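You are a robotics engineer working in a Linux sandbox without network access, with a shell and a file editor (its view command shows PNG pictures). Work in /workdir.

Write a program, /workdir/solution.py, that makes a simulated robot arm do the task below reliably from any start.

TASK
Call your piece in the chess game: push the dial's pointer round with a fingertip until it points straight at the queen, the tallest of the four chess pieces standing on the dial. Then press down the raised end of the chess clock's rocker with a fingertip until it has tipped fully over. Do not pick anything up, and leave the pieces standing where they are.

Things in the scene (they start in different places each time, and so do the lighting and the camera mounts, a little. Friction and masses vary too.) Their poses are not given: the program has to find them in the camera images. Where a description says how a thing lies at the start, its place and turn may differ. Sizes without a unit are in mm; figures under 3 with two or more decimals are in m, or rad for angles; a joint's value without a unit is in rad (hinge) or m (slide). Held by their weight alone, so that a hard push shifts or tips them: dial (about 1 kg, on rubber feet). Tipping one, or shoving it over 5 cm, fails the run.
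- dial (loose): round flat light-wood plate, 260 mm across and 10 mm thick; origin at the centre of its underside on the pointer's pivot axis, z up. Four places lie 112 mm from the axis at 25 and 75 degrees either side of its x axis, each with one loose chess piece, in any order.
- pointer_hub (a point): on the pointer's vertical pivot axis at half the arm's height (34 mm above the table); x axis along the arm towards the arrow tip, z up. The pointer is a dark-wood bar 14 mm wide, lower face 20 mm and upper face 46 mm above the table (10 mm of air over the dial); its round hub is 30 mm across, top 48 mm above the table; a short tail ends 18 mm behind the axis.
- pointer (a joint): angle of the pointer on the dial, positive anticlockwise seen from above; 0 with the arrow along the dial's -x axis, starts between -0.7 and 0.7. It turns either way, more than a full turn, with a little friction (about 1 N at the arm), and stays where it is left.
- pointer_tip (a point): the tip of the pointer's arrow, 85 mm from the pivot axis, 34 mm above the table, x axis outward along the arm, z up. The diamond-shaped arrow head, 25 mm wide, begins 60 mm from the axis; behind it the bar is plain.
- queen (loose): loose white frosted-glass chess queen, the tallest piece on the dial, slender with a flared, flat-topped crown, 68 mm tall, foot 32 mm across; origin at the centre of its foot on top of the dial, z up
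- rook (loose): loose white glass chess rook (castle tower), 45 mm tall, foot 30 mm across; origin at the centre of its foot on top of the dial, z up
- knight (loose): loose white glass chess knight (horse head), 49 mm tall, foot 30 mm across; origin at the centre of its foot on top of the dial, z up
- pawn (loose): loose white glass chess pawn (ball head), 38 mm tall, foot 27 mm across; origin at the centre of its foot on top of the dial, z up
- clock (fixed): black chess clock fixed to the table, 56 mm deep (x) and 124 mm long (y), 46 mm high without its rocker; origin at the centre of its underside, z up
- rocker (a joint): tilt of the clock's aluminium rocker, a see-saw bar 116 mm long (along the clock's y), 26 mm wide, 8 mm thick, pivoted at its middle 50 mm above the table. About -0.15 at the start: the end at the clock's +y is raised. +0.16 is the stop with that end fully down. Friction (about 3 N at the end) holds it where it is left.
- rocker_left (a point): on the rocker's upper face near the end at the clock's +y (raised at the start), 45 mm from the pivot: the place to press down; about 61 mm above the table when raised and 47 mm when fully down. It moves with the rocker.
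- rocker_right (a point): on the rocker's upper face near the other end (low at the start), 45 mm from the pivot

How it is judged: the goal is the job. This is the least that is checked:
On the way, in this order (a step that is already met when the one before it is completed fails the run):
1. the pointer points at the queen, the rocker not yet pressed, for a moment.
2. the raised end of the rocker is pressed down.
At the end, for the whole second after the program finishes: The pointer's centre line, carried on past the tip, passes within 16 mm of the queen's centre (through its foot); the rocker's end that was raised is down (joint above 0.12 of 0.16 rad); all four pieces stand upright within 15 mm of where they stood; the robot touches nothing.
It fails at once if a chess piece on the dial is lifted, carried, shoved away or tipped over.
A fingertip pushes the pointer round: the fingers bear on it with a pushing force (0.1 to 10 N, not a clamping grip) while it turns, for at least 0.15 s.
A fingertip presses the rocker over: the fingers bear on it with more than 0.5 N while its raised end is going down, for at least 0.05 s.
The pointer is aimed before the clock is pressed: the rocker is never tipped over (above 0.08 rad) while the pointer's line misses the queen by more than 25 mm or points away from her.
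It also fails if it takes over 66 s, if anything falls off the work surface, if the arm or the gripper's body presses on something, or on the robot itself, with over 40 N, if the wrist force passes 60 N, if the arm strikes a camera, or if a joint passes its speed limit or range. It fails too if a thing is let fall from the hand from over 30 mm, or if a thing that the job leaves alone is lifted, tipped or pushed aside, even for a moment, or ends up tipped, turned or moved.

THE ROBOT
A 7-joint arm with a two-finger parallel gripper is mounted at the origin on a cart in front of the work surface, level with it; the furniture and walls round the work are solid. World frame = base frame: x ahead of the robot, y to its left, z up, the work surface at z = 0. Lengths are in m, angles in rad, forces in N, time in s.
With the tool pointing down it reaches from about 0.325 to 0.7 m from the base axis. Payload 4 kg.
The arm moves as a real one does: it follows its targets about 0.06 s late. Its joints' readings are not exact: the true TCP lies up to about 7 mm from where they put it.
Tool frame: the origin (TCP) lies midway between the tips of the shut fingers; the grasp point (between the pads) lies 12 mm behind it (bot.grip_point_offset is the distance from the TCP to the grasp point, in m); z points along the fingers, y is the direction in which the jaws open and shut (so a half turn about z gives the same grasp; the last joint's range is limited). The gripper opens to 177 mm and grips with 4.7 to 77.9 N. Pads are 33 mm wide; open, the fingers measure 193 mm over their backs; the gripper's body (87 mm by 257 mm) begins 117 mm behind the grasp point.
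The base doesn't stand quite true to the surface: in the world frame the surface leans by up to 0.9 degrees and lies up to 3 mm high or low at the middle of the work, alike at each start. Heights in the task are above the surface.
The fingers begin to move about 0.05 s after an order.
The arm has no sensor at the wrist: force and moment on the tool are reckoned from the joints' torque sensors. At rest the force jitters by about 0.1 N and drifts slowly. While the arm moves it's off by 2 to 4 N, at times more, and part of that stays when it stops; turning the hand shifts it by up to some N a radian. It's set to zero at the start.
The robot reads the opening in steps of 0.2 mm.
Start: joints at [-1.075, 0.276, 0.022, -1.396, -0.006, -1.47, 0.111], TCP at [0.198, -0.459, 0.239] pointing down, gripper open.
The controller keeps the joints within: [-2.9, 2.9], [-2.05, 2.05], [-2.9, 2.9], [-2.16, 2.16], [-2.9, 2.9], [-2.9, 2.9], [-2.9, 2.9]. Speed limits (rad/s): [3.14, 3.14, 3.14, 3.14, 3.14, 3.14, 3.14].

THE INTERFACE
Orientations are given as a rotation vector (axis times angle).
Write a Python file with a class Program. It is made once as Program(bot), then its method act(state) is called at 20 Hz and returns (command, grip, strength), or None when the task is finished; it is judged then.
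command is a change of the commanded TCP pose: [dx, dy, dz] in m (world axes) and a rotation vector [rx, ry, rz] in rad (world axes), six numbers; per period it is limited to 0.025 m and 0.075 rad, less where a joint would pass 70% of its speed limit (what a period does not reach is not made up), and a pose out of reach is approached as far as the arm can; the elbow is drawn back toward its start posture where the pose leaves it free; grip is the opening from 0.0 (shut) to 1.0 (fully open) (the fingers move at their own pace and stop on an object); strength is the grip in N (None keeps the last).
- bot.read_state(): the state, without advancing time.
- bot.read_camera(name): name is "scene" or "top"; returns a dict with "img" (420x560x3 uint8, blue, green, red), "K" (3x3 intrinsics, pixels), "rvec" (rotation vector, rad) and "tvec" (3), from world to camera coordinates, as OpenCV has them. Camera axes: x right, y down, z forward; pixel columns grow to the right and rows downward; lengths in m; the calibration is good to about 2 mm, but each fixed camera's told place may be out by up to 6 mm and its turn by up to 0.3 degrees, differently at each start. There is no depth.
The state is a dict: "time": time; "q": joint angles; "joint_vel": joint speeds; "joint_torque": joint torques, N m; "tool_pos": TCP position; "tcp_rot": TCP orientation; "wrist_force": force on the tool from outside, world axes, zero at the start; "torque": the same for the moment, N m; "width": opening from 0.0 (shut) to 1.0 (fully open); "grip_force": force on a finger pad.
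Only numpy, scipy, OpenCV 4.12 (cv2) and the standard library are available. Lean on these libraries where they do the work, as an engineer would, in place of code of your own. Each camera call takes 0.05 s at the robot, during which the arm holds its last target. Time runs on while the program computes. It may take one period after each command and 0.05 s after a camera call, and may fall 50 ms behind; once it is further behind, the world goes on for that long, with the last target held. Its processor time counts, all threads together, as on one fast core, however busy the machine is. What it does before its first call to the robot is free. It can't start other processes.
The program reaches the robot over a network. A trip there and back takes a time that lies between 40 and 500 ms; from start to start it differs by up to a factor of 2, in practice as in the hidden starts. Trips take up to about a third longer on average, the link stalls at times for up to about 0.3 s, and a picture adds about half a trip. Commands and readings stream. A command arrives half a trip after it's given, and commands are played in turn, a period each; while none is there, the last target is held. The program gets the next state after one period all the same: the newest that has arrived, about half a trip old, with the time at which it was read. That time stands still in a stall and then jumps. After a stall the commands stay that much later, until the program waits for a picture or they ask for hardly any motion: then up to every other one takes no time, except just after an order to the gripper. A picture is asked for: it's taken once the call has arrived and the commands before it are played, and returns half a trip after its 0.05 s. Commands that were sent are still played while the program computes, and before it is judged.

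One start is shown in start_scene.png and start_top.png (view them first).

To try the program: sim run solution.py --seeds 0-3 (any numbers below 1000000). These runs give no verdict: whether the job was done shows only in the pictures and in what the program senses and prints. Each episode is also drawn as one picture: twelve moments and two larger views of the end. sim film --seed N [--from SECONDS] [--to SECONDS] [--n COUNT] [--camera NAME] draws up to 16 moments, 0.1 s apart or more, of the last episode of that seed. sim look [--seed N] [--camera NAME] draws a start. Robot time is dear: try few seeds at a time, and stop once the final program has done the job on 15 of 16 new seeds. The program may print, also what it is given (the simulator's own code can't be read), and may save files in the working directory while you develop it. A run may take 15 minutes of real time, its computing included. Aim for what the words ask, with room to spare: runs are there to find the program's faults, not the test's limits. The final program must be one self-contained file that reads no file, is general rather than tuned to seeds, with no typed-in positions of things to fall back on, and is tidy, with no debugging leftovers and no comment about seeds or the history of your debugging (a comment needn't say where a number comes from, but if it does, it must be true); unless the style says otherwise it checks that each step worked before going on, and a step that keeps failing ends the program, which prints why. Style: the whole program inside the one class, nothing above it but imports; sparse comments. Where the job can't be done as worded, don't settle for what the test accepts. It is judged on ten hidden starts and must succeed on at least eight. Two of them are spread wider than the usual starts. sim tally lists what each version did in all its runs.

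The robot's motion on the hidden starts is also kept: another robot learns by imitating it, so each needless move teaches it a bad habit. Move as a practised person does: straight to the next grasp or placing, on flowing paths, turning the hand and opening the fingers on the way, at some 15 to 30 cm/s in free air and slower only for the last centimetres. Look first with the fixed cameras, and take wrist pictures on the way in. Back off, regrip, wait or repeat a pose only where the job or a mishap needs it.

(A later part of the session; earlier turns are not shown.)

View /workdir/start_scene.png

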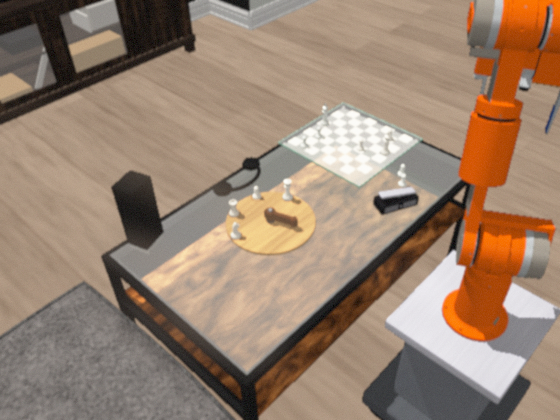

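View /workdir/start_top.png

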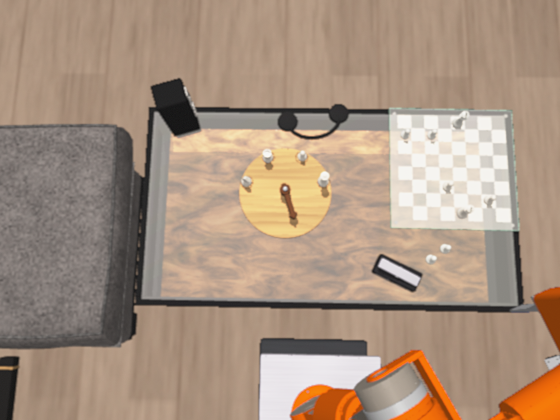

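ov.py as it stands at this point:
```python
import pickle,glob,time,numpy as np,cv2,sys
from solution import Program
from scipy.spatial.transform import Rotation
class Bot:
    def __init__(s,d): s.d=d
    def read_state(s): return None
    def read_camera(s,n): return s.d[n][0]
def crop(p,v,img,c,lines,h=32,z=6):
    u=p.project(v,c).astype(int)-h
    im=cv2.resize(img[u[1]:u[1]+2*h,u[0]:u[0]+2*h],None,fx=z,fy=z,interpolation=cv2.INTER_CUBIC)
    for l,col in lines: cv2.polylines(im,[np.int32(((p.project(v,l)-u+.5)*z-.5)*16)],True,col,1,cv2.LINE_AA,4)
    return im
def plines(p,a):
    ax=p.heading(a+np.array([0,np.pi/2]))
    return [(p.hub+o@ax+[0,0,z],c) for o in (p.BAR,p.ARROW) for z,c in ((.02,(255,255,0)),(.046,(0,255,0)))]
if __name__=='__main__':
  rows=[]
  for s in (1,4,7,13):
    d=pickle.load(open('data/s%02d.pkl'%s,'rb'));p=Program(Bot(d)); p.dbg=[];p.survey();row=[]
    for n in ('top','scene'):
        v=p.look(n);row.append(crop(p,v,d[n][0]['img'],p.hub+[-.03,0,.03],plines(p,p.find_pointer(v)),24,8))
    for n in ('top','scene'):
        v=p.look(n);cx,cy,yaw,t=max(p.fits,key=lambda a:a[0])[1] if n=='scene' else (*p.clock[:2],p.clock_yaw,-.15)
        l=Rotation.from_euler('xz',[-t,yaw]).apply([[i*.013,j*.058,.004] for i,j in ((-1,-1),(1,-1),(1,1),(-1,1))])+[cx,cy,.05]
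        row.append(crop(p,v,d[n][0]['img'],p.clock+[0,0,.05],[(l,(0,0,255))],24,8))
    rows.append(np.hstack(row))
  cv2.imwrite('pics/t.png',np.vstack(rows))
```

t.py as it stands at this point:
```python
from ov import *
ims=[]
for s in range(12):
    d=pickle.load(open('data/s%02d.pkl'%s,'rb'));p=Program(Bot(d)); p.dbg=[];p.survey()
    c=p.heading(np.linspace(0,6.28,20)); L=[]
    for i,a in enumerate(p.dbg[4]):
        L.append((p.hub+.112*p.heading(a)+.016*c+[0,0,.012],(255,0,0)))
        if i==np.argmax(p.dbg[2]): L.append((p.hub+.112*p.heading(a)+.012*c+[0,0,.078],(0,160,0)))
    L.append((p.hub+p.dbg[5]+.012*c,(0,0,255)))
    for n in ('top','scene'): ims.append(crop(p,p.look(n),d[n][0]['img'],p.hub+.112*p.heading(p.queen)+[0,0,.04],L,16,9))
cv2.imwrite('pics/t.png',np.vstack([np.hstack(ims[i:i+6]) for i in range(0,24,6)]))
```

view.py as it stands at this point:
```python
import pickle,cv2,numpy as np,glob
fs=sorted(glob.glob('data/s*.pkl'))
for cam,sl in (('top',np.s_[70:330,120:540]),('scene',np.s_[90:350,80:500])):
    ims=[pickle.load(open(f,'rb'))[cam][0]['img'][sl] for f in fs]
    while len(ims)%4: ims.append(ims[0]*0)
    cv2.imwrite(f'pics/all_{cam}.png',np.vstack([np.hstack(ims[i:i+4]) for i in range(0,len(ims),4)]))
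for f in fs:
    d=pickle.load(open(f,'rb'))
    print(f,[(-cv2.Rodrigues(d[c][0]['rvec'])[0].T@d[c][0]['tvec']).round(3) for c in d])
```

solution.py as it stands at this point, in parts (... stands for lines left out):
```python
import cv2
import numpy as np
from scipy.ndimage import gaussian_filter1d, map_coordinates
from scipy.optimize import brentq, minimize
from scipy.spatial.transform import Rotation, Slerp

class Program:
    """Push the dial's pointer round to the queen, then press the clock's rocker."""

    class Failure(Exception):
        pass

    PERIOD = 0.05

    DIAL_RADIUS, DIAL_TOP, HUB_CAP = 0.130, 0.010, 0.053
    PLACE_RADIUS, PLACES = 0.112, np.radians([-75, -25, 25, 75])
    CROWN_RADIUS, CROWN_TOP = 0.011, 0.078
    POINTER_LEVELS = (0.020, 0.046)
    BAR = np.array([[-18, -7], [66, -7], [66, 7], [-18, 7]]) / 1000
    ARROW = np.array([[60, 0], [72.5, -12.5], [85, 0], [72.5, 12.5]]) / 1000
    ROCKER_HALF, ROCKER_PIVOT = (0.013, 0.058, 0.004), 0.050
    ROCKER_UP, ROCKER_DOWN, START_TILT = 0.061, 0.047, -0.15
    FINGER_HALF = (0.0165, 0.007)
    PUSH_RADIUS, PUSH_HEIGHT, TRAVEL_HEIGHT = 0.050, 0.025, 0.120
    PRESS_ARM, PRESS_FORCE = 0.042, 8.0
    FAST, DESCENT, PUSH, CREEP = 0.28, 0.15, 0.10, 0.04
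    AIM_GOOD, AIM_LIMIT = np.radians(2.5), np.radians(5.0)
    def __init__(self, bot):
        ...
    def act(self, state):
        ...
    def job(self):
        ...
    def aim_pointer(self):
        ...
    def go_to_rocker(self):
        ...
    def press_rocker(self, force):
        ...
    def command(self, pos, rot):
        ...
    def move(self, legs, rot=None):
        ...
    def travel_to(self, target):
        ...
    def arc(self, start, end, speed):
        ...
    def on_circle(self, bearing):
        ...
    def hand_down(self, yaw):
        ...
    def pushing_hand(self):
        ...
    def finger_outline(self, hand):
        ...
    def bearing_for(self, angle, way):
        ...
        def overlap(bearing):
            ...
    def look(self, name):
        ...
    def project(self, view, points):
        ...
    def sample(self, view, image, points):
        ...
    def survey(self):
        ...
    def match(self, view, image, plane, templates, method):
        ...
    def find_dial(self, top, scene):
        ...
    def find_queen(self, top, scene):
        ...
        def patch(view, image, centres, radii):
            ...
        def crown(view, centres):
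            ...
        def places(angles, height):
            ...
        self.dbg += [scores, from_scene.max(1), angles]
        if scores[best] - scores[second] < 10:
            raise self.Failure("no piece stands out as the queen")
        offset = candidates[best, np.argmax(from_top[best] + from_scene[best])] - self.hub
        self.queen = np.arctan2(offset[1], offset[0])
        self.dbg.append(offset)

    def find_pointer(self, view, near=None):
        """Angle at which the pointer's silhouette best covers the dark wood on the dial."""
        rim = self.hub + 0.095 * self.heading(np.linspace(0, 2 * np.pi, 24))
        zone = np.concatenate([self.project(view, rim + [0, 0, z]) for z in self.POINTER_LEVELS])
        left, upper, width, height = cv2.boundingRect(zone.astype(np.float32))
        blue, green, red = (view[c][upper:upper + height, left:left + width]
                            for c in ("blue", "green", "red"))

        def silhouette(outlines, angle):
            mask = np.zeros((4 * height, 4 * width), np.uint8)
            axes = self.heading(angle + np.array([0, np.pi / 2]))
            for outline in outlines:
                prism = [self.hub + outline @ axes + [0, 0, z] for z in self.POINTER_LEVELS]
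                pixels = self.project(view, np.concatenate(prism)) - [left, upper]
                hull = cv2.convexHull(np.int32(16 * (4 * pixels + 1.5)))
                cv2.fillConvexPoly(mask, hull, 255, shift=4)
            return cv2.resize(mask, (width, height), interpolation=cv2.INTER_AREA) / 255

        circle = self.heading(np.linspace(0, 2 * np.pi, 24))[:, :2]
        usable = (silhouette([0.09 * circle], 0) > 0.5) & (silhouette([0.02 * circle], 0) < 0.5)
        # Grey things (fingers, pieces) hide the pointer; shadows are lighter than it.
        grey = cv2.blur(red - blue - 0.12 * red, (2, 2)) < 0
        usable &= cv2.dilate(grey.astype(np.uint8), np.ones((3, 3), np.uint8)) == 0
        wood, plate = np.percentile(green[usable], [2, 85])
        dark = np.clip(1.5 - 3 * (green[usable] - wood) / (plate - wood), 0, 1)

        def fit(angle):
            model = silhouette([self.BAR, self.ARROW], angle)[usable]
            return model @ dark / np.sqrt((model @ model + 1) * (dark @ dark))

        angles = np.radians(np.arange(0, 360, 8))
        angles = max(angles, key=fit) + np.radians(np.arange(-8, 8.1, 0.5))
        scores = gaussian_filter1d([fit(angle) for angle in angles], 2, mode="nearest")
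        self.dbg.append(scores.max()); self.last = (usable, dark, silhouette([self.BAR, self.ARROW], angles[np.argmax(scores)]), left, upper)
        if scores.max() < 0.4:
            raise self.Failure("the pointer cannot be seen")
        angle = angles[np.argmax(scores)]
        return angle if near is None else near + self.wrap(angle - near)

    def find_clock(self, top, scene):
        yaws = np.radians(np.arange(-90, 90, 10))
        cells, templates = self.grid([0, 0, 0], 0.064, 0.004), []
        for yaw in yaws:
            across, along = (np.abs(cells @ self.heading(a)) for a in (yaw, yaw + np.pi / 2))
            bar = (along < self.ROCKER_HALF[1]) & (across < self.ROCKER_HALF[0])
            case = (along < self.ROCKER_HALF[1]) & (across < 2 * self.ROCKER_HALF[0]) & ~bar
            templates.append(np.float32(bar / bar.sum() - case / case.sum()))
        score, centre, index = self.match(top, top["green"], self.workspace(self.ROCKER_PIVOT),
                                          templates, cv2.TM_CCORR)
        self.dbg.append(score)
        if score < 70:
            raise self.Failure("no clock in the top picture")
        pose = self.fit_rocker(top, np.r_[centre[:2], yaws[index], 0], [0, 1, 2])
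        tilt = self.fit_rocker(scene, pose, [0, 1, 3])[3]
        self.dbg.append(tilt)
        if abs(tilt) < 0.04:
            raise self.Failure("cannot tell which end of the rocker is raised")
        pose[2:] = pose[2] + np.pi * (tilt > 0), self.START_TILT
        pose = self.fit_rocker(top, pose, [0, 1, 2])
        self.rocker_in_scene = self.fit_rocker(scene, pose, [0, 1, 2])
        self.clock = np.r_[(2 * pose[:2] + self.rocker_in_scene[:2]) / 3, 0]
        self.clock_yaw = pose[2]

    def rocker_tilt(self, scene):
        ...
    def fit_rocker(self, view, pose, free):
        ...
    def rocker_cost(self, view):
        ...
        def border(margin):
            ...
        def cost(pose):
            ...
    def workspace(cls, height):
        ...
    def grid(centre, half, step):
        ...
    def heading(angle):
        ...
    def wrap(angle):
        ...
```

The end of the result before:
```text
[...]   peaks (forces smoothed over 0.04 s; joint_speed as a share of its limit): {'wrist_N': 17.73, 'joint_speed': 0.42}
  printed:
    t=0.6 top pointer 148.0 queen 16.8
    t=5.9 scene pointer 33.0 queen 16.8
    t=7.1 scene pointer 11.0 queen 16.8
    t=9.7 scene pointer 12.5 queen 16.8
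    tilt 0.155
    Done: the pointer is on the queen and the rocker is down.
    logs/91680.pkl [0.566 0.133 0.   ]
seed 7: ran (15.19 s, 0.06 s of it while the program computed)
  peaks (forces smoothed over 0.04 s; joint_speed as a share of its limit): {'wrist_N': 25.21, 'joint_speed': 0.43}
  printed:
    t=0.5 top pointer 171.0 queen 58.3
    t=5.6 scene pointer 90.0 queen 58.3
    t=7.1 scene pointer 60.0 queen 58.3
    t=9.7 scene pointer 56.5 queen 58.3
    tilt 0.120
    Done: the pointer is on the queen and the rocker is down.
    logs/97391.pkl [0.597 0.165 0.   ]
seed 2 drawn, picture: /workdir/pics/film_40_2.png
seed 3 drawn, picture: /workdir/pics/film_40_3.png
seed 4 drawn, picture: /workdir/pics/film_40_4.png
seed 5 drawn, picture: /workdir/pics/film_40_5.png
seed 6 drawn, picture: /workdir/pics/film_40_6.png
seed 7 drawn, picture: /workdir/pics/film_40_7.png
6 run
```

```bash
cd /workdir; cat > ovl.py <<'E'
from ov import *
import sys
class RB:
    def __init__(s,L): s.L=L; s.next=None
    def read_state(s): return None
    def read_camera(s,n): return s.next or [x[1] for x in s.L['shots'] if x[0]==n][0]
def load(f):
    L=pickle.load(open(f,'rb')); b=RB(L); p=Program(b); p.dbg=[]; p.survey(); return L,b,p
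if __name__=='__main__':
  rows=[]
  for f in sys.argv[1:]:
    L,b,p=load(f); row=[]; o=[]
    for n,sh in [x[:2] for x in L['shots'][2:]][:4]+[('top',L['fin']['top'])]:
        b.next=sh; v=p.look(n)
        try: a=p.find_pointer(v)
        except p.Failure: a=0
        o.append(round(float(np.degrees(p.wrap(a-p.queen))),1))
        row.append(crop(p,v,sh['img'],p.hub+[0,0,.03],plines(p,a)[1::2],40,4))
    while len(row)<5: row.insert(0,row[0]*0)
    rows.append(np.hstack(row)); print(f,o)
  cv2.imwrite('pics/t.png',np.vstack(rows))
E
python3 ovl.py logs/{129188,119907,144109,130059,91680,97391}.pkl
```

View /workdir/pics/t.png

```text
logs/129188.pkl [-30.4, 9.1, 10.6, -105.4, 5.6]
logs/119907.pkl [-78.1, 14.9, 13.4, -110.1, 4.9]
logs/144109.pkl [-152.4, 13.6, -159.4, 12.6, 9.1]
logs/130059.pkl [-23.0, -6.0, -1.5, 1.0, 2.0]
logs/91680.pkl [16.2, -5.8, -4.3, -4.3, -6.8]
logs/97391.pkl [31.7, 1.7, -1.8, -1.8, -6.3]
```

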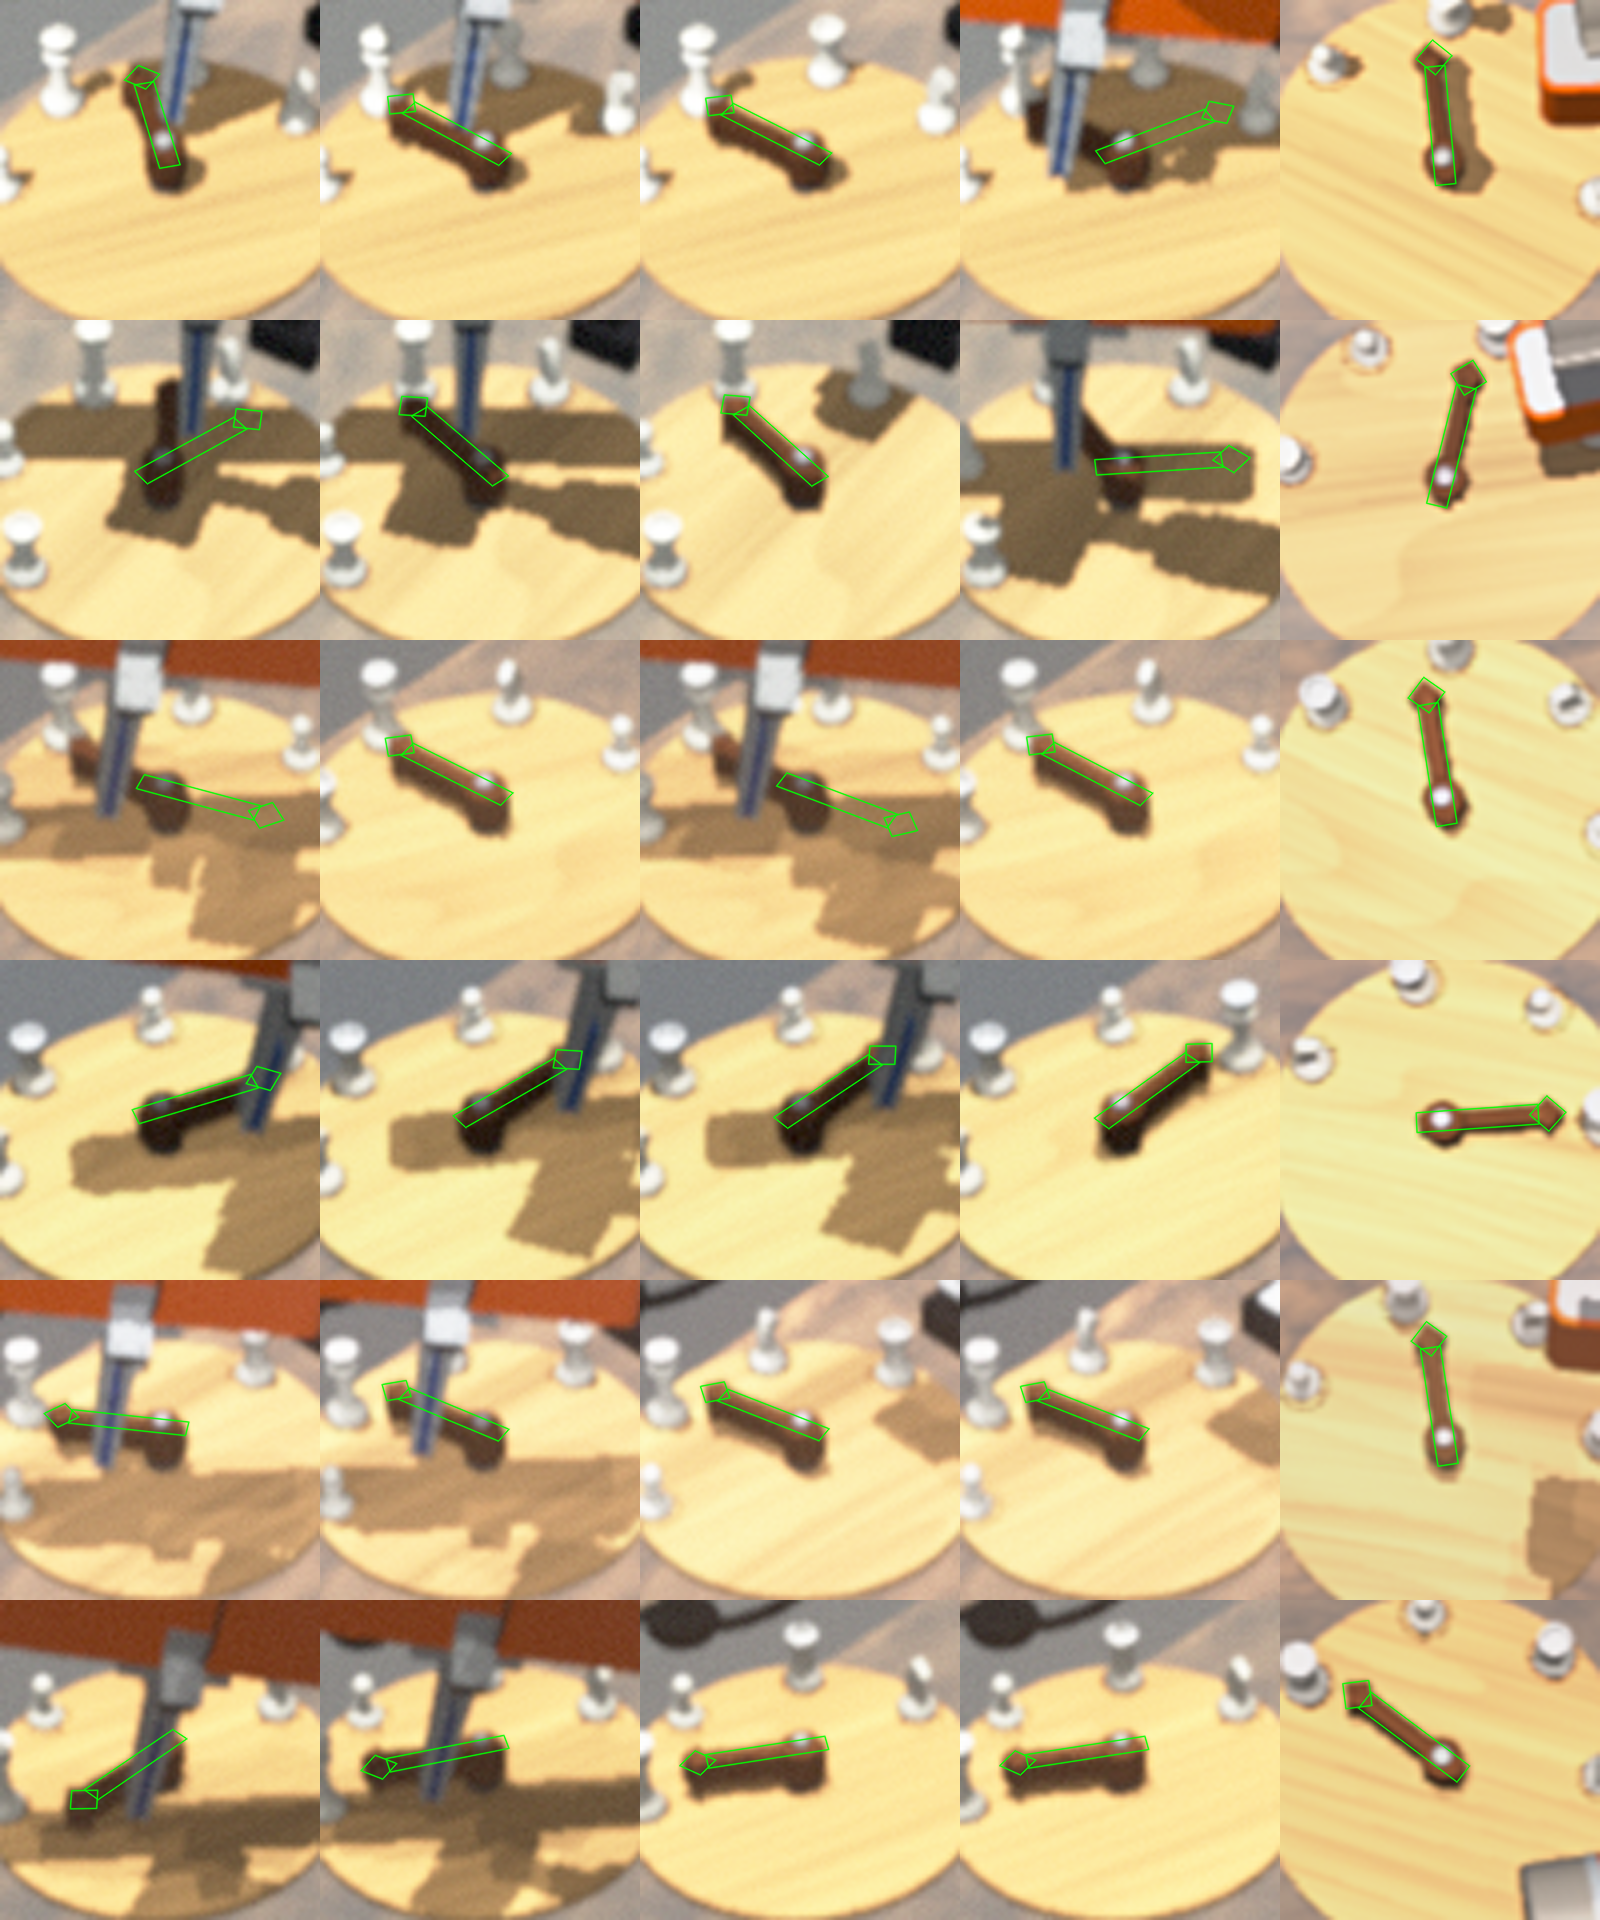

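```bash
cd /workdir; python3 - <<'E'
s=open('solution.py').read()
def between(a,b,new):
    global s
    i=s.index(a); j=s.index(b,i); s=s[:i]+new+s[j:]
between("    def find_pointer","    def find_clock",'''    def find_pointer(self, view, near=np.pi, spread=np.pi):
        """Angle at which the pointer's silhouette lies best on edges that are dark inside."""
        circle = self.heading(np.linspace(0, 2 * np.pi, 24))
        zone = [self.hub + 0.095 * circle + [0, 0, z] for z in self.POINTER_LEVELS]
        left, upper, width, height = cv2.boundingRect(np.float32(self.project(view, np.vstack(zone))))
        blue, green, red = (view[colour][upper:upper + height, left:left + width]
                            for colour in ("blue", "green", "red"))

        def silhouette(outlines, angle):
            mask = np.zeros((8 * height, 8 * width), np.uint8)
            axes = self.heading(angle + np.array([0, np.pi / 2]))
            for outline in outlines:
                prism = [self.hub + outline @ axes + [0, 0, z] for z in self.POINTER_LEVELS]
                pixels = self.project(view, np.vstack(prism)) - [left, upper]
                cv2.fillConvexPoly(mask, cv2.convexHull(np.int32(8 * pixels + 4)), 255)
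            mask = cv2.resize(mask, (width, height), interpolation=cv2.INTER_AREA)
            return cv2.GaussianBlur(mask / 255, (0, 0), self.SIG)

        # Grey things (fingers, pieces) hide the pointer, and the hub tells nothing about it.
        grey = np.uint8(cv2.blur(red - blue - 0.12 * red, (2, 2)) < 0)
        usable = cv2.dilate(grey, np.ones((3, 3))) == 0
        usable &= silhouette([0.02 * circle[:, :2]], 0) < 0.5
        # Contrast is taken relative to the local light, so that edges in shadow count as well.
        edges = np.array(np.gradient(green)) * usable / cv2.dilate(green + 1, np.ones((5, 5)))
        level = green / cv2.dilate(green + 1, np.ones((15, 15)))

        def fit(angle):
            slope = np.array(np.gradient(silhouette([self.BAR, self.ARROW], angle)))
            return -np.sum(slope * edges)

        angles = near + np.arange(-spread, spread, np.radians(3))
        coarse = [fit(a) for a in angles]
        angles = max(angles, key=fit) + np.radians(np.arange(-3, 3.1, 0.25))
        scores = gaussian_filter1d([fit(angle) for angle in angles], 2, mode="nearest")
        self.dbg.append(scores.max()); self.coarse = coarse
        return angles[np.argmax(scores)]

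''')
s=s.replace("    PERIOD = 0.05\n","    PERIOD = 0.05\n    SIG = 0.6\n")
open('solution.py','w').write(s)
E
cat > ev.py <<'E'
from ovl import *
np.set_printoptions(precision=1,suppress=True,linewidth=200)
def est(p,v):
    a=p.find_pointer(v); c=np.array(p.coarse); i=c.argmax(); m=np.roll(c,-i)[7:-6].max()
    return np.degrees(p.wrap(a)),c[i],m
D=[]
for f in sorted(glob.glob('data/s*.pkl')):
    p=Program(Bot(pickle.load(open(f,'rb')))); p.dbg=[];p.survey()
    a,b=est(p,p.look('top')),est(p,p.look('scene')); D.append([a[0],b[0]-a[0],a[1],a[2],b[1],b[2]])
print(np.array(D).T)
for f in sorted(glob.glob('logs/*.pkl')):
    L,b,p=load(f); o=''
    for n,sh in [x[:2] for x in L['shots'][2:]]+[('top',L['fin']['top'])]:
        b.next=sh; a=est(p,p.look(n)); o+=' | %.1f (%.0f/%.0f)'%((a[0]-np.degrees(p.queen)+180)%360-180,a[1],a[2])
    print(f[5:],'%.0f'%np.degrees(p.queen),o)
E
python3 ev.py;python3 ovl.py logs/{129188,119907,144109,130059,91680,97391}.pkl
```

View /workdir/pics/t.png

```text
[[ 162.  -152.  -176.   170.2  165.5 -164.5  147.5  170.7 -169.5 -123.   138.7  152.7 -169.  -158. ]
 [  -1.     3.     0.8   -1.8   -1.2   -1.    -1.2   -2.5   -2.     3.5    0.5    1.     0.5   -3.3]
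 [   9.     9.1    8.1   10.7   10.5   10.5    8.5    9.7    9.3    9.7    9.4    9.4    9.3    8.7]
 [   1.3    0.6    1.4    0.8    0.3    0.6    0.3    0.3    0.5    1.2    0.5    1.3    0.4    0.3]
 [   6.8    8.6    9.1   10.4    8.2    9.7    6.6    8.2    9.2    9.2    5.5    6.3    8.7   10.1]
 [   0.6    3.     0.4    0.9    0.6    1.1    0.7    1.     0.7    5.7    0.9    0.9    1.6    1.2]]
118114.pkl 107  | 26.6 (6/1) | 2.9 (7/1) | -0.4 (7/1) | 0.1 (6/1) | -0.1 (7/1) | -0.4 (10/1)
119907.pkl -19  | -31.1 (4/3) | 11.1 (5/4) | 14.1 (9/2) | -114.9 (5/4) | 6.9 (8/2) | -114.4 (5/4) | 6.9 (8/2) | 5.1 (10/1)
124147.pkl -59  | -25.5 (4/2) | -1.8 (3/1) | -3.0 (5/1) | -3.0 (5/1) | -3.0 (10/1)
129188.pkl -2  | -28.4 (6/2) | 10.8 (7/1) | 11.6 (8/2) | 12.1 (4/2) | 11.6 (8/2) | 12.3 (4/2) | 10.8 (4/2) | 7.3 (8/1) | 8.1 (9/1)
130059.pkl -90  | -19.7 (6/3) | -1.5 (6/3) | 2.5 (6/3) | 2.0 (10/2) | 2.0 (10/2) | 2.3 (11/0)
144109.pkl -4  | 13.1 (4/3) | 13.1 (8/1) | 10.8 (4/2) | 12.1 (7/1) | 10.6 (4/2) | 12.1 (7/1) | 9.3 (10/0)
91680.pkl 17  | 13.5 (5/2) | -7.0 (5/1) | -6.5 (7/2) | -6.5 (8/2) | -7.0 (8/1)
97391.pkl 58  | 27.9 (7/1) | -6.6 (6/2) | -2.3 (10/2) | -2.3 (10/2) | -6.6 (12/0)
logs/129188.pkl [-28.4, 10.8, 11.6, 12.1, 8.1]
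logs/119907.pkl [-31.1, 11.1, 14.1, -114.9, 5.1]
logs/144109.pkl [13.1, 13.1, 10.8, 12.1, 9.3]
logs/130059.pkl [-19.7, -1.5, 2.5, 2.0, 2.3]
logs/91680.pkl [13.5, -7.0, -6.5, -6.5, -7.0]
logs/97391.pkl [27.9, -6.6, -2.3, -2.3, -6.6]
```

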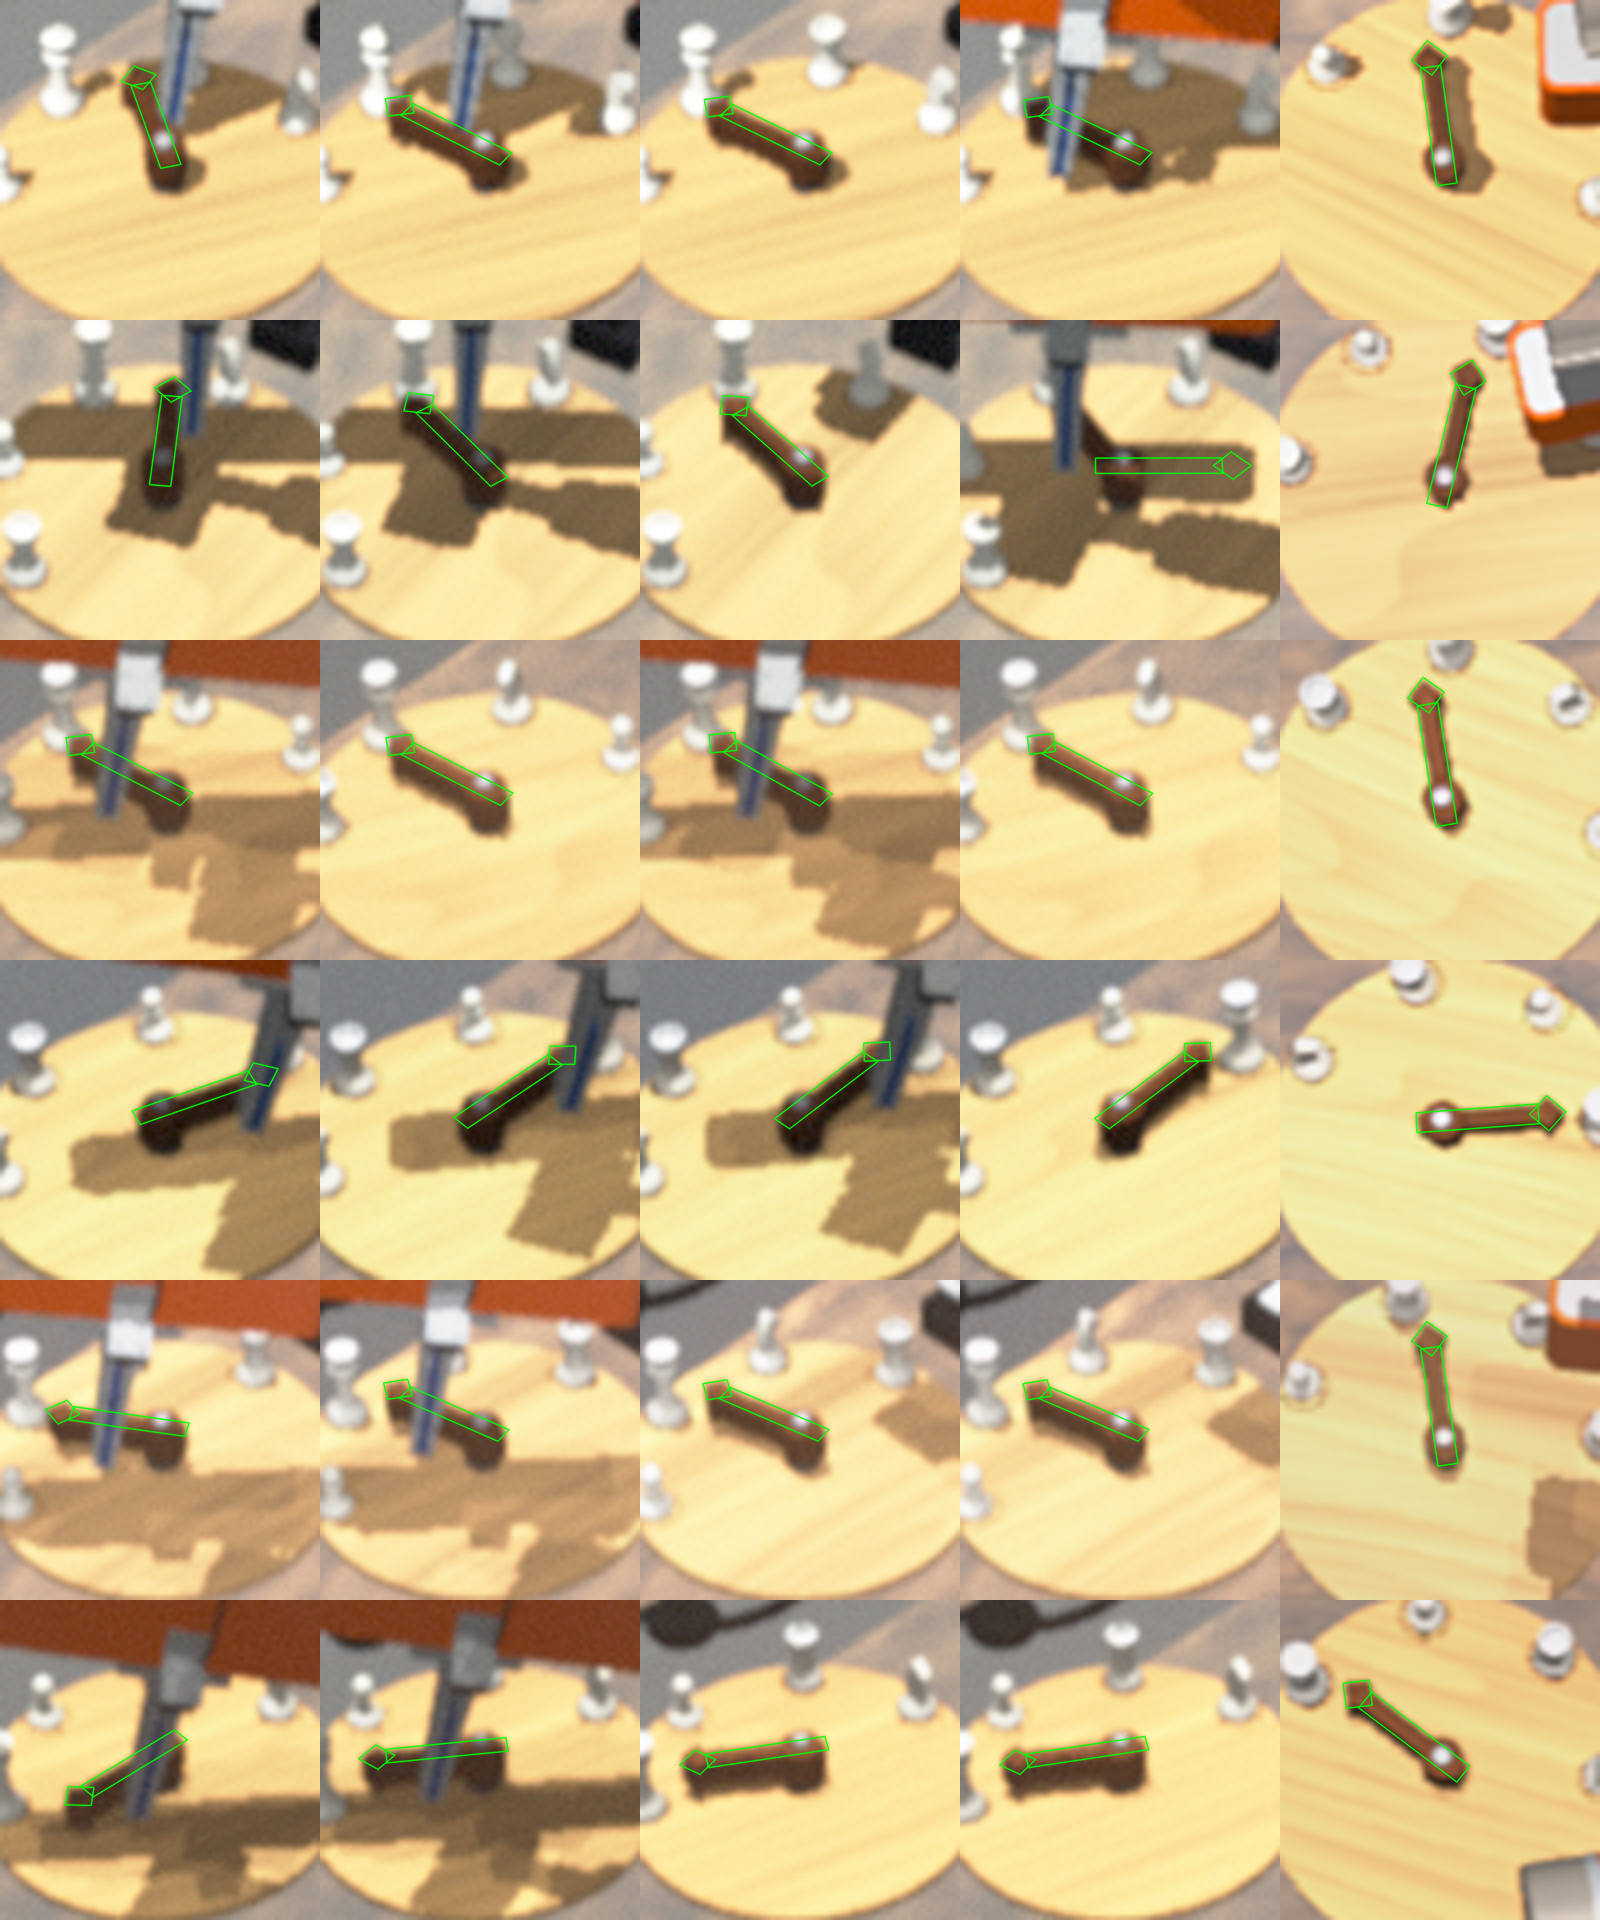

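```bash
cd /workdir; cat > t.py <<'E'
from ovl import *
ims=[]
def add(p,v,img,a): 
    ims.append(crop(p,v,img,p.hub+[0,0,.03]+.035*p.heading(a),plines(p,a),22,9))
for f,k in (('97391',-1),('144109',-1),('129188',-1),('119907',-1)):
    L,b,p=load('logs/%s.pkl'%f); b.next=L['fin']['top']; v=p.look('top'); a=p.find_pointer(v); add(p,v,b.next['img'],a)
    b.next=L['fin']['scene']; add(p,p.look('scene'),b.next['img'],a)
for s in (1,7,9,13):
    d=pickle.load(open('data/s%02d.pkl'%s,'rb'));p=Program(Bot(d)); p.dbg=[];p.survey()
    for n in ('top','scene'): add(p,p.look(n),d[n][0]['img'],p.pointer)
cv2.imwrite('pics/t.png',np.vstack([np.hstack(ims[i:i+4]) for i in range(0,16,4)]))
E
python3 t.py
```

View /workdir/pics/t.png

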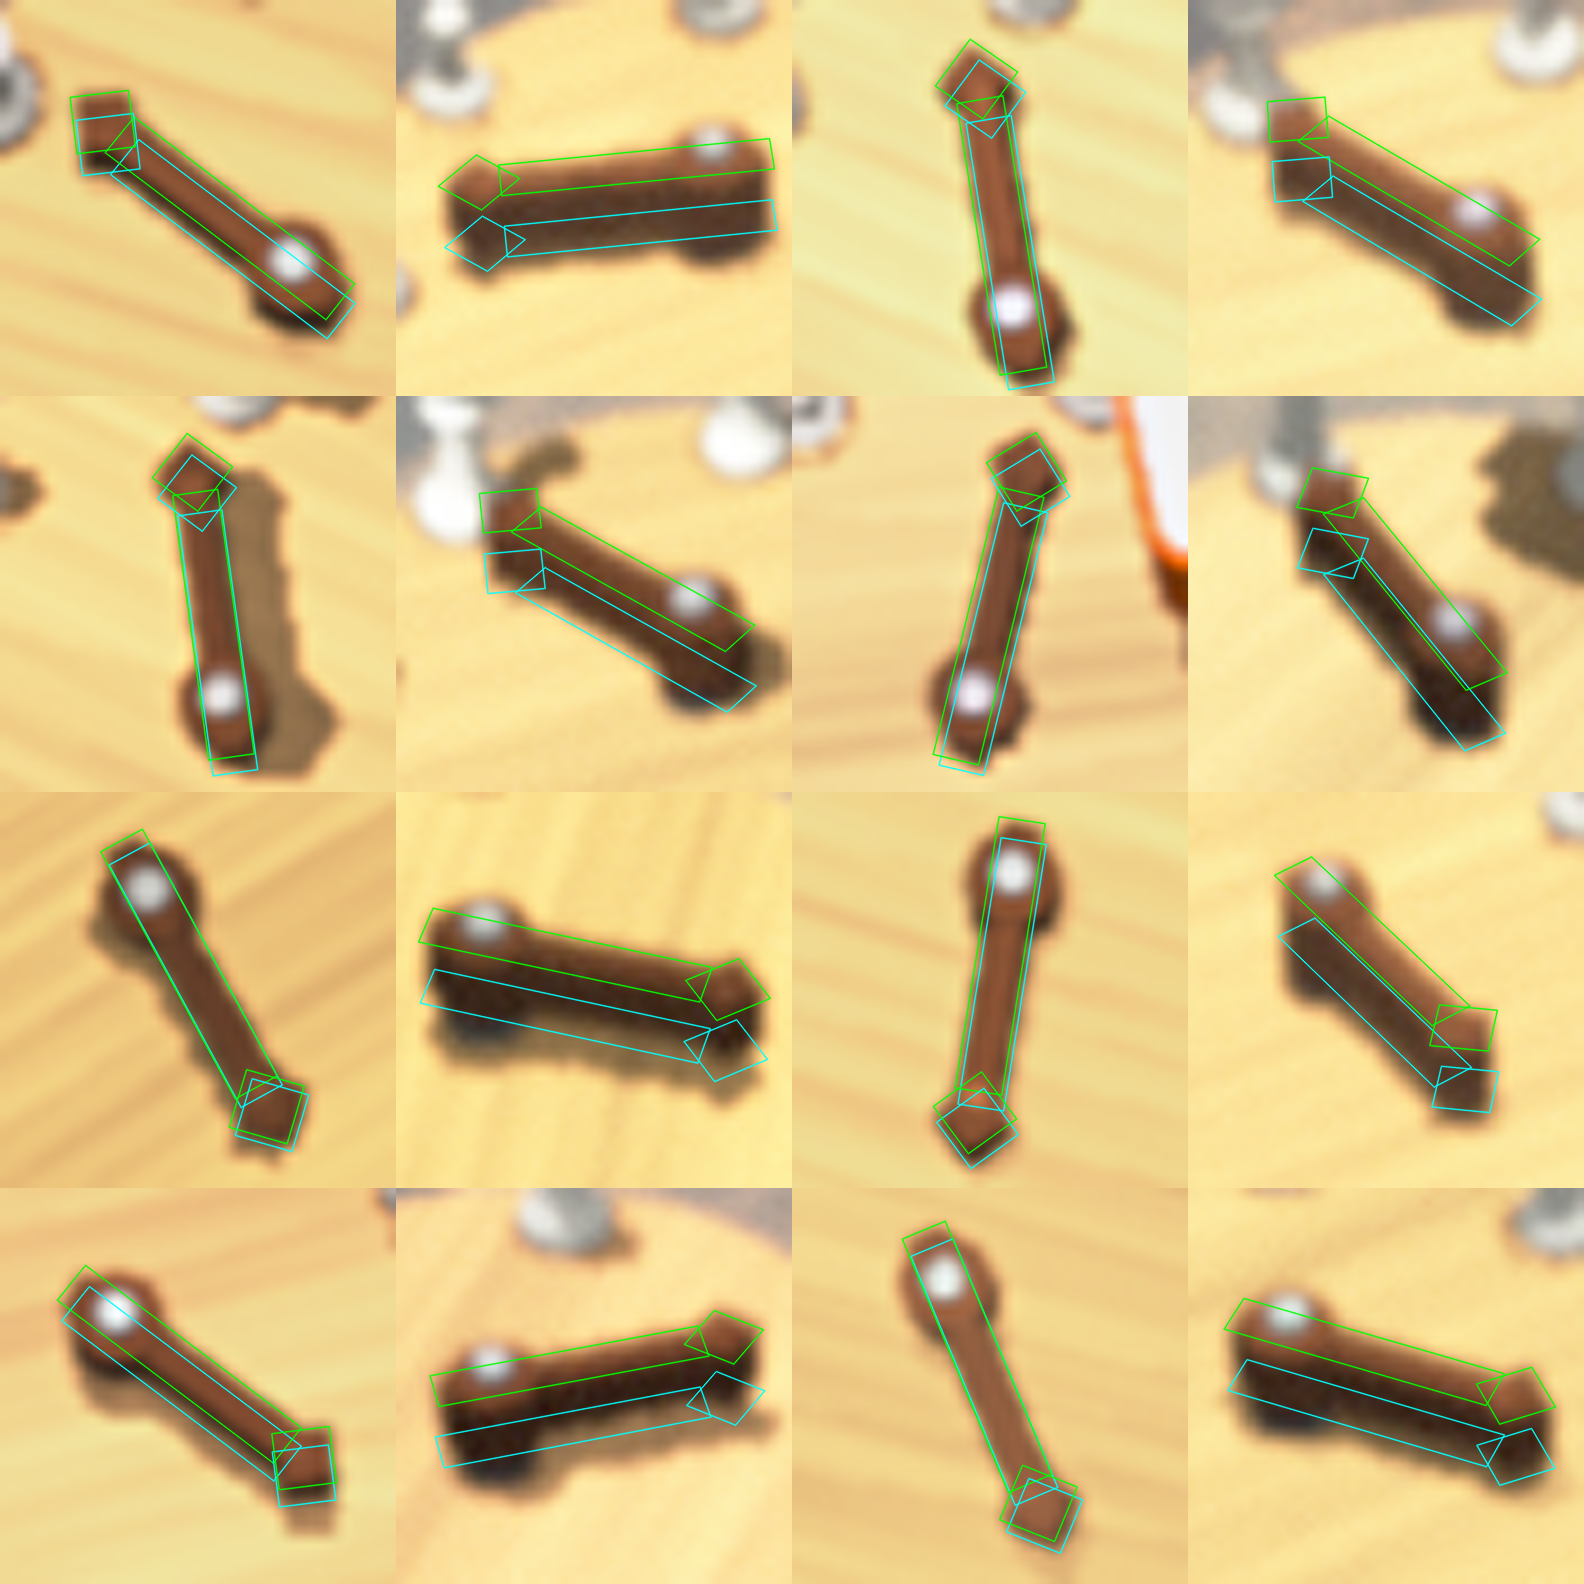

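```bash
cd /workdir; cat > tune.py <<'E'
from ovl import *
from scipy.ndimage import gaussian_filter1d
import itertools
np.set_printoptions(precision=1,suppress=True,linewidth=220)
def prep(p,view,a0,levels):
    circle=p.heading(np.linspace(0,2*np.pi,24))
    zone=[p.hub+.095*circle+[0,0,z] for z in (.02,.046)]
    l,u,w,h=cv2.boundingRect(np.float32(p.project(view,np.vstack(zone))))
    ch=[view[c][u:u+h,l:l+w] for c in ('blue','green','red')]
    def sil(os,a,lv=levels):
        m=np.zeros((8*h,8*w),'u1');ax=p.heading(a+np.array([0,np.pi/2]))
        for o in os:
            px=p.project(view,np.vstack([p.hub+o@ax+[0,0,z] for z in lv]))-[l,u]
            cv2.fillConvexPoly(m,cv2.convexHull(np.int32(8*px+4)),255)
        return cv2.GaussianBlur(cv2.resize(m,(w,h),interpolation=cv2.INTER_AREA)/255,(0,0),.6)
    A=np.arange(-16,16.1,.5)
    S=np.array([np.gradient(sil([p.BAR,p.ARROW],a0+np.radians(a))) for a in A],'f4')
    return ch,S,sil([.02*circle[:,:2]],0)<.5,A
cases=[]
for f in sorted(glob.glob('data/s*.pkl')):
    p=Program(Bot(pickle.load(open(f,'rb')))); p.dbg=[];p.survey(); cases.append((p,p.look('scene'),p.pointer))
for f in sorted(glob.glob('logs/*.pkl')):
    L,b,p=load(f); b.next=L['fin']['top']; a=p.find_pointer(p.look('top')); b.next=L['fin']['scene']; cases.append((p,p.look('scene'),a))
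    sh=[x for x in L['shots'][2:] if x[3]['tool_pos'][2]<.045]; b.next=sh[-1][1]; cases.append((p,p.look('scene'),a))
res=[]
for lv in ((.02,.046),(.02,.044),(.022,.046),(.018,.044),(.022,.044),(.018,.046),(.02,.042)):
    P=[prep(p,v,a,lv) for p,v,a in cases]
    for chn,win,gam,wl in itertools.product((0,1,2),(5,9),(0.01,.5,1,2),(.3,1,2)):
        e=[]
        for (B,G,R),S,us,A in P:
            grey=np.uint8(cv2.blur(R-B-.12*R,(2,2))<0); us=us&(cv2.dilate(grey,np.ones((3,3)))==0)
            I=((B,G,R)[chn]+1)**gam; E=np.array(np.gradient(I))*us/cv2.dilate(I,np.ones((win,win)))
            E=E*np.where(E[0]>0,wl,1)
            sc=gaussian_filter1d(-np.tensordot(S,E.astype('f4'),3),1); e.append(A[sc.argmax()])
        e=np.array(e); res.append((e.std(),np.abs(e).max(),lv,chn,win,gam,wl,e))
res.sort(key=lambda r:np.mean(r[-1]**2))
for r in res[:14]: print('%.2f %.1f'%r[:2],*r[2:7],'\n   ',r[7])
print([r for r in res if r[2:7]==((.02,.046),1,5,1,1)])
E
time python3 tune.py
```

```text
0.99 1.5 (0.018, 0.044) 0 5 0.5 0.3 
    [-1.5  1.   0.5 -1.  -0.5  0.  -1.5 -1.5 -1.   1.5  0.5  0.5  0.  -1.  -0.5  0.   1.5  1.   1.5  1.5 -0.5  1.5  0.5 -0.5  1.5  1.5  0.   0.   1.   0.5]
0.99 2.0 (0.018, 0.044) 0 9 0.5 0.3 
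    [-1.5  1.   0.5 -1.  -0.5  0.  -1.5 -1.5 -1.   1.5  0.5  1.   0.  -0.5 -0.5  0.   1.5  1.   1.   1.5 -0.5  2.   0.5 -0.5  1.5  1.5  0.   0.   1.   0. ]
1.03 2.0 (0.018, 0.044) 2 5 1 0.3 
    [-1.5  0.5  0.5 -1.5 -0.5  0.  -1.5 -2.  -1.   0.5  0.5  1.5  0.  -1.5  0.   0.   1.5  1.   1.   1.5 -0.5  0.   0.5  0.   1.5  1.   0.   0.   2.   1. ]
1.03 2.0 (0.018, 0.044) 1 5 0.5 0.3 
    [-1.5  1.   0.5 -1.  -0.5 -0.5 -1.5 -1.5 -1.   1.5  0.5  1.   0.  -1.  -0.5  0.   1.5  1.   1.5  1.5 -0.5  2.   0.5 -0.5  1.5  1.5  0.   0.   1.   0.5]
1.03 2.0 (0.018, 0.044) 1 9 0.5 0.3 
    [-1.5  1.   0.5 -1.  -0.5 -0.5 -1.5 -1.5 -1.   1.5  0.5  1.   0.  -1.  -0.5  0.   1.5  1.   1.5  1.5 -0.5  2.   0.5 -0.5  1.5  1.5  0.5  0.   1.   0.5]
1.08 2.0 (0.018, 0.044) 2 9 1 0.3 
    [-1.5  0.5  0.5 -1.5 -0.5  0.  -1.5 -2.  -1.   0.5  0.5  2.   0.  -1.5  0.   0.   1.5  1.   1.   1.5 -0.5  0.   0.5  0.   2.   1.   0.5  0.   2.   0.5]
1.08 2.0 (0.02, 0.044) 0 9 0.5 0.3 
    [-1.5  1.5  0.5 -1.5 -1.   0.  -1.5 -2.  -1.5  2.   0.5  0.5  0.5 -0.5 -0.5  0.   1.5  1.   1.   1.5  0.   1.5  0.5 -0.5  1.5  1.5  0.   0.   1.   0. ]
1.12 2.0 (0.02, 0.044) 0 5 0.5 0.3 
    [-2.   1.5  0.5 -1.5 -1.   0.  -1.5 -2.  -1.5  2.   0.5  0.5  0.5 -0.5 -0.5  0.   1.5  1.   1.5  1.5  0.   1.   0.5 -0.5  1.5  1.5  0.   0.   1.   0.5]
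1.10 2.0 (0.018, 0.044) 2 9 2 0.3 
    [-1.   1.5  1.  -1.5 -0.5  0.5 -1.5 -2.  -1.   1.   0.5  2.   1.  -1.  -0.5 -0.5  1.5  0.5  1.   2.  -0.5  0.   0.5  1.   2.   1.   0.5  0.   1.5 -0.5]
1.11 3.0 (0.018, 0.044) 0 5 1 0.3 
    [-1.5  2.   1.  -1.  -0.5  0.5 -1.  -1.5 -1.   3.   0.5  0.5  1.   0.  -1.  -0.5  1.   0.5  1.5  2.  -0.5  1.   0.5  0.5  1.5  1.5  0.   0.   0.5 -1. ]
1.17 2.5 (0.018, 0.044) 2 5 0.5 0.3 
    [-1.5 -0.5  0.5 -1.5 -0.5 -1.  -1.5 -2.  -1.5 -0.5  0.5  2.  -0.5 -1.5  0.   0.   1.5  1.5  0.5  1.5 -0.5  0.   0.5 -1.   1.5  1.   0.   0.   2.5  1. ]
1.17 2.5 (0.018, 0.044) 2 9 0.5 0.3 
    [-1.5 -0.5  0.5 -1.5 -0.5 -1.  -1.5 -2.  -1.5 -0.5  0.5  2.  -0.5 -1.5  0.   0.   1.5  1.5  0.5  1.5 -0.5  0.   0.5 -1.   1.5  1.   0.5  0.   2.5  1. ]
1.11 2.5 (0.022, 0.044) 1 5 1 0.3 
    [-1.5  2.   0.5 -1.  -0.5  0.5 -1.5 -1.5 -1.   2.5  0.5  0.5  1.   0.  -1.  -0.5  1.5  0.5  1.5  2.   0.   2.   0.5  0.5  1.5  1.5  0.   0.   1.   0. ]
1.17 2.0 (0.02, 0.044) 1 5 0.5 0.3 
    [-2.   1.5  0.5 -1.5 -1.   0.  -1.5 -2.  -1.5  2.   0.5  0.5  0.  -1.  -0.5  0.   1.5  1.   1.5  1.5 -0.5  1.5  0.5 -0.5  1.5  1.5  0.   0.   1.5  0.5]
[(np.float64(1.722804561044449), np.float64(4.0), (0.02, 0.046), 1, 5, 1, 1, array([-1. ,  3. ,  1. , -1.5, -1. , -1. , -1.5, -2.5, -2. ,  3.5,  0.5,  1. ,  0.5, -3. ,  0.5,  0. ,  2. ,  1.5,  0. ,  1.5, -1. ,  2.5,  0. ,  0.5,  3. ,  1.5,  0.5,  0. ,  4. ,  0. ]))]

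real	0m8.199s
user	0m18.015s
sys	0m0.285s
```

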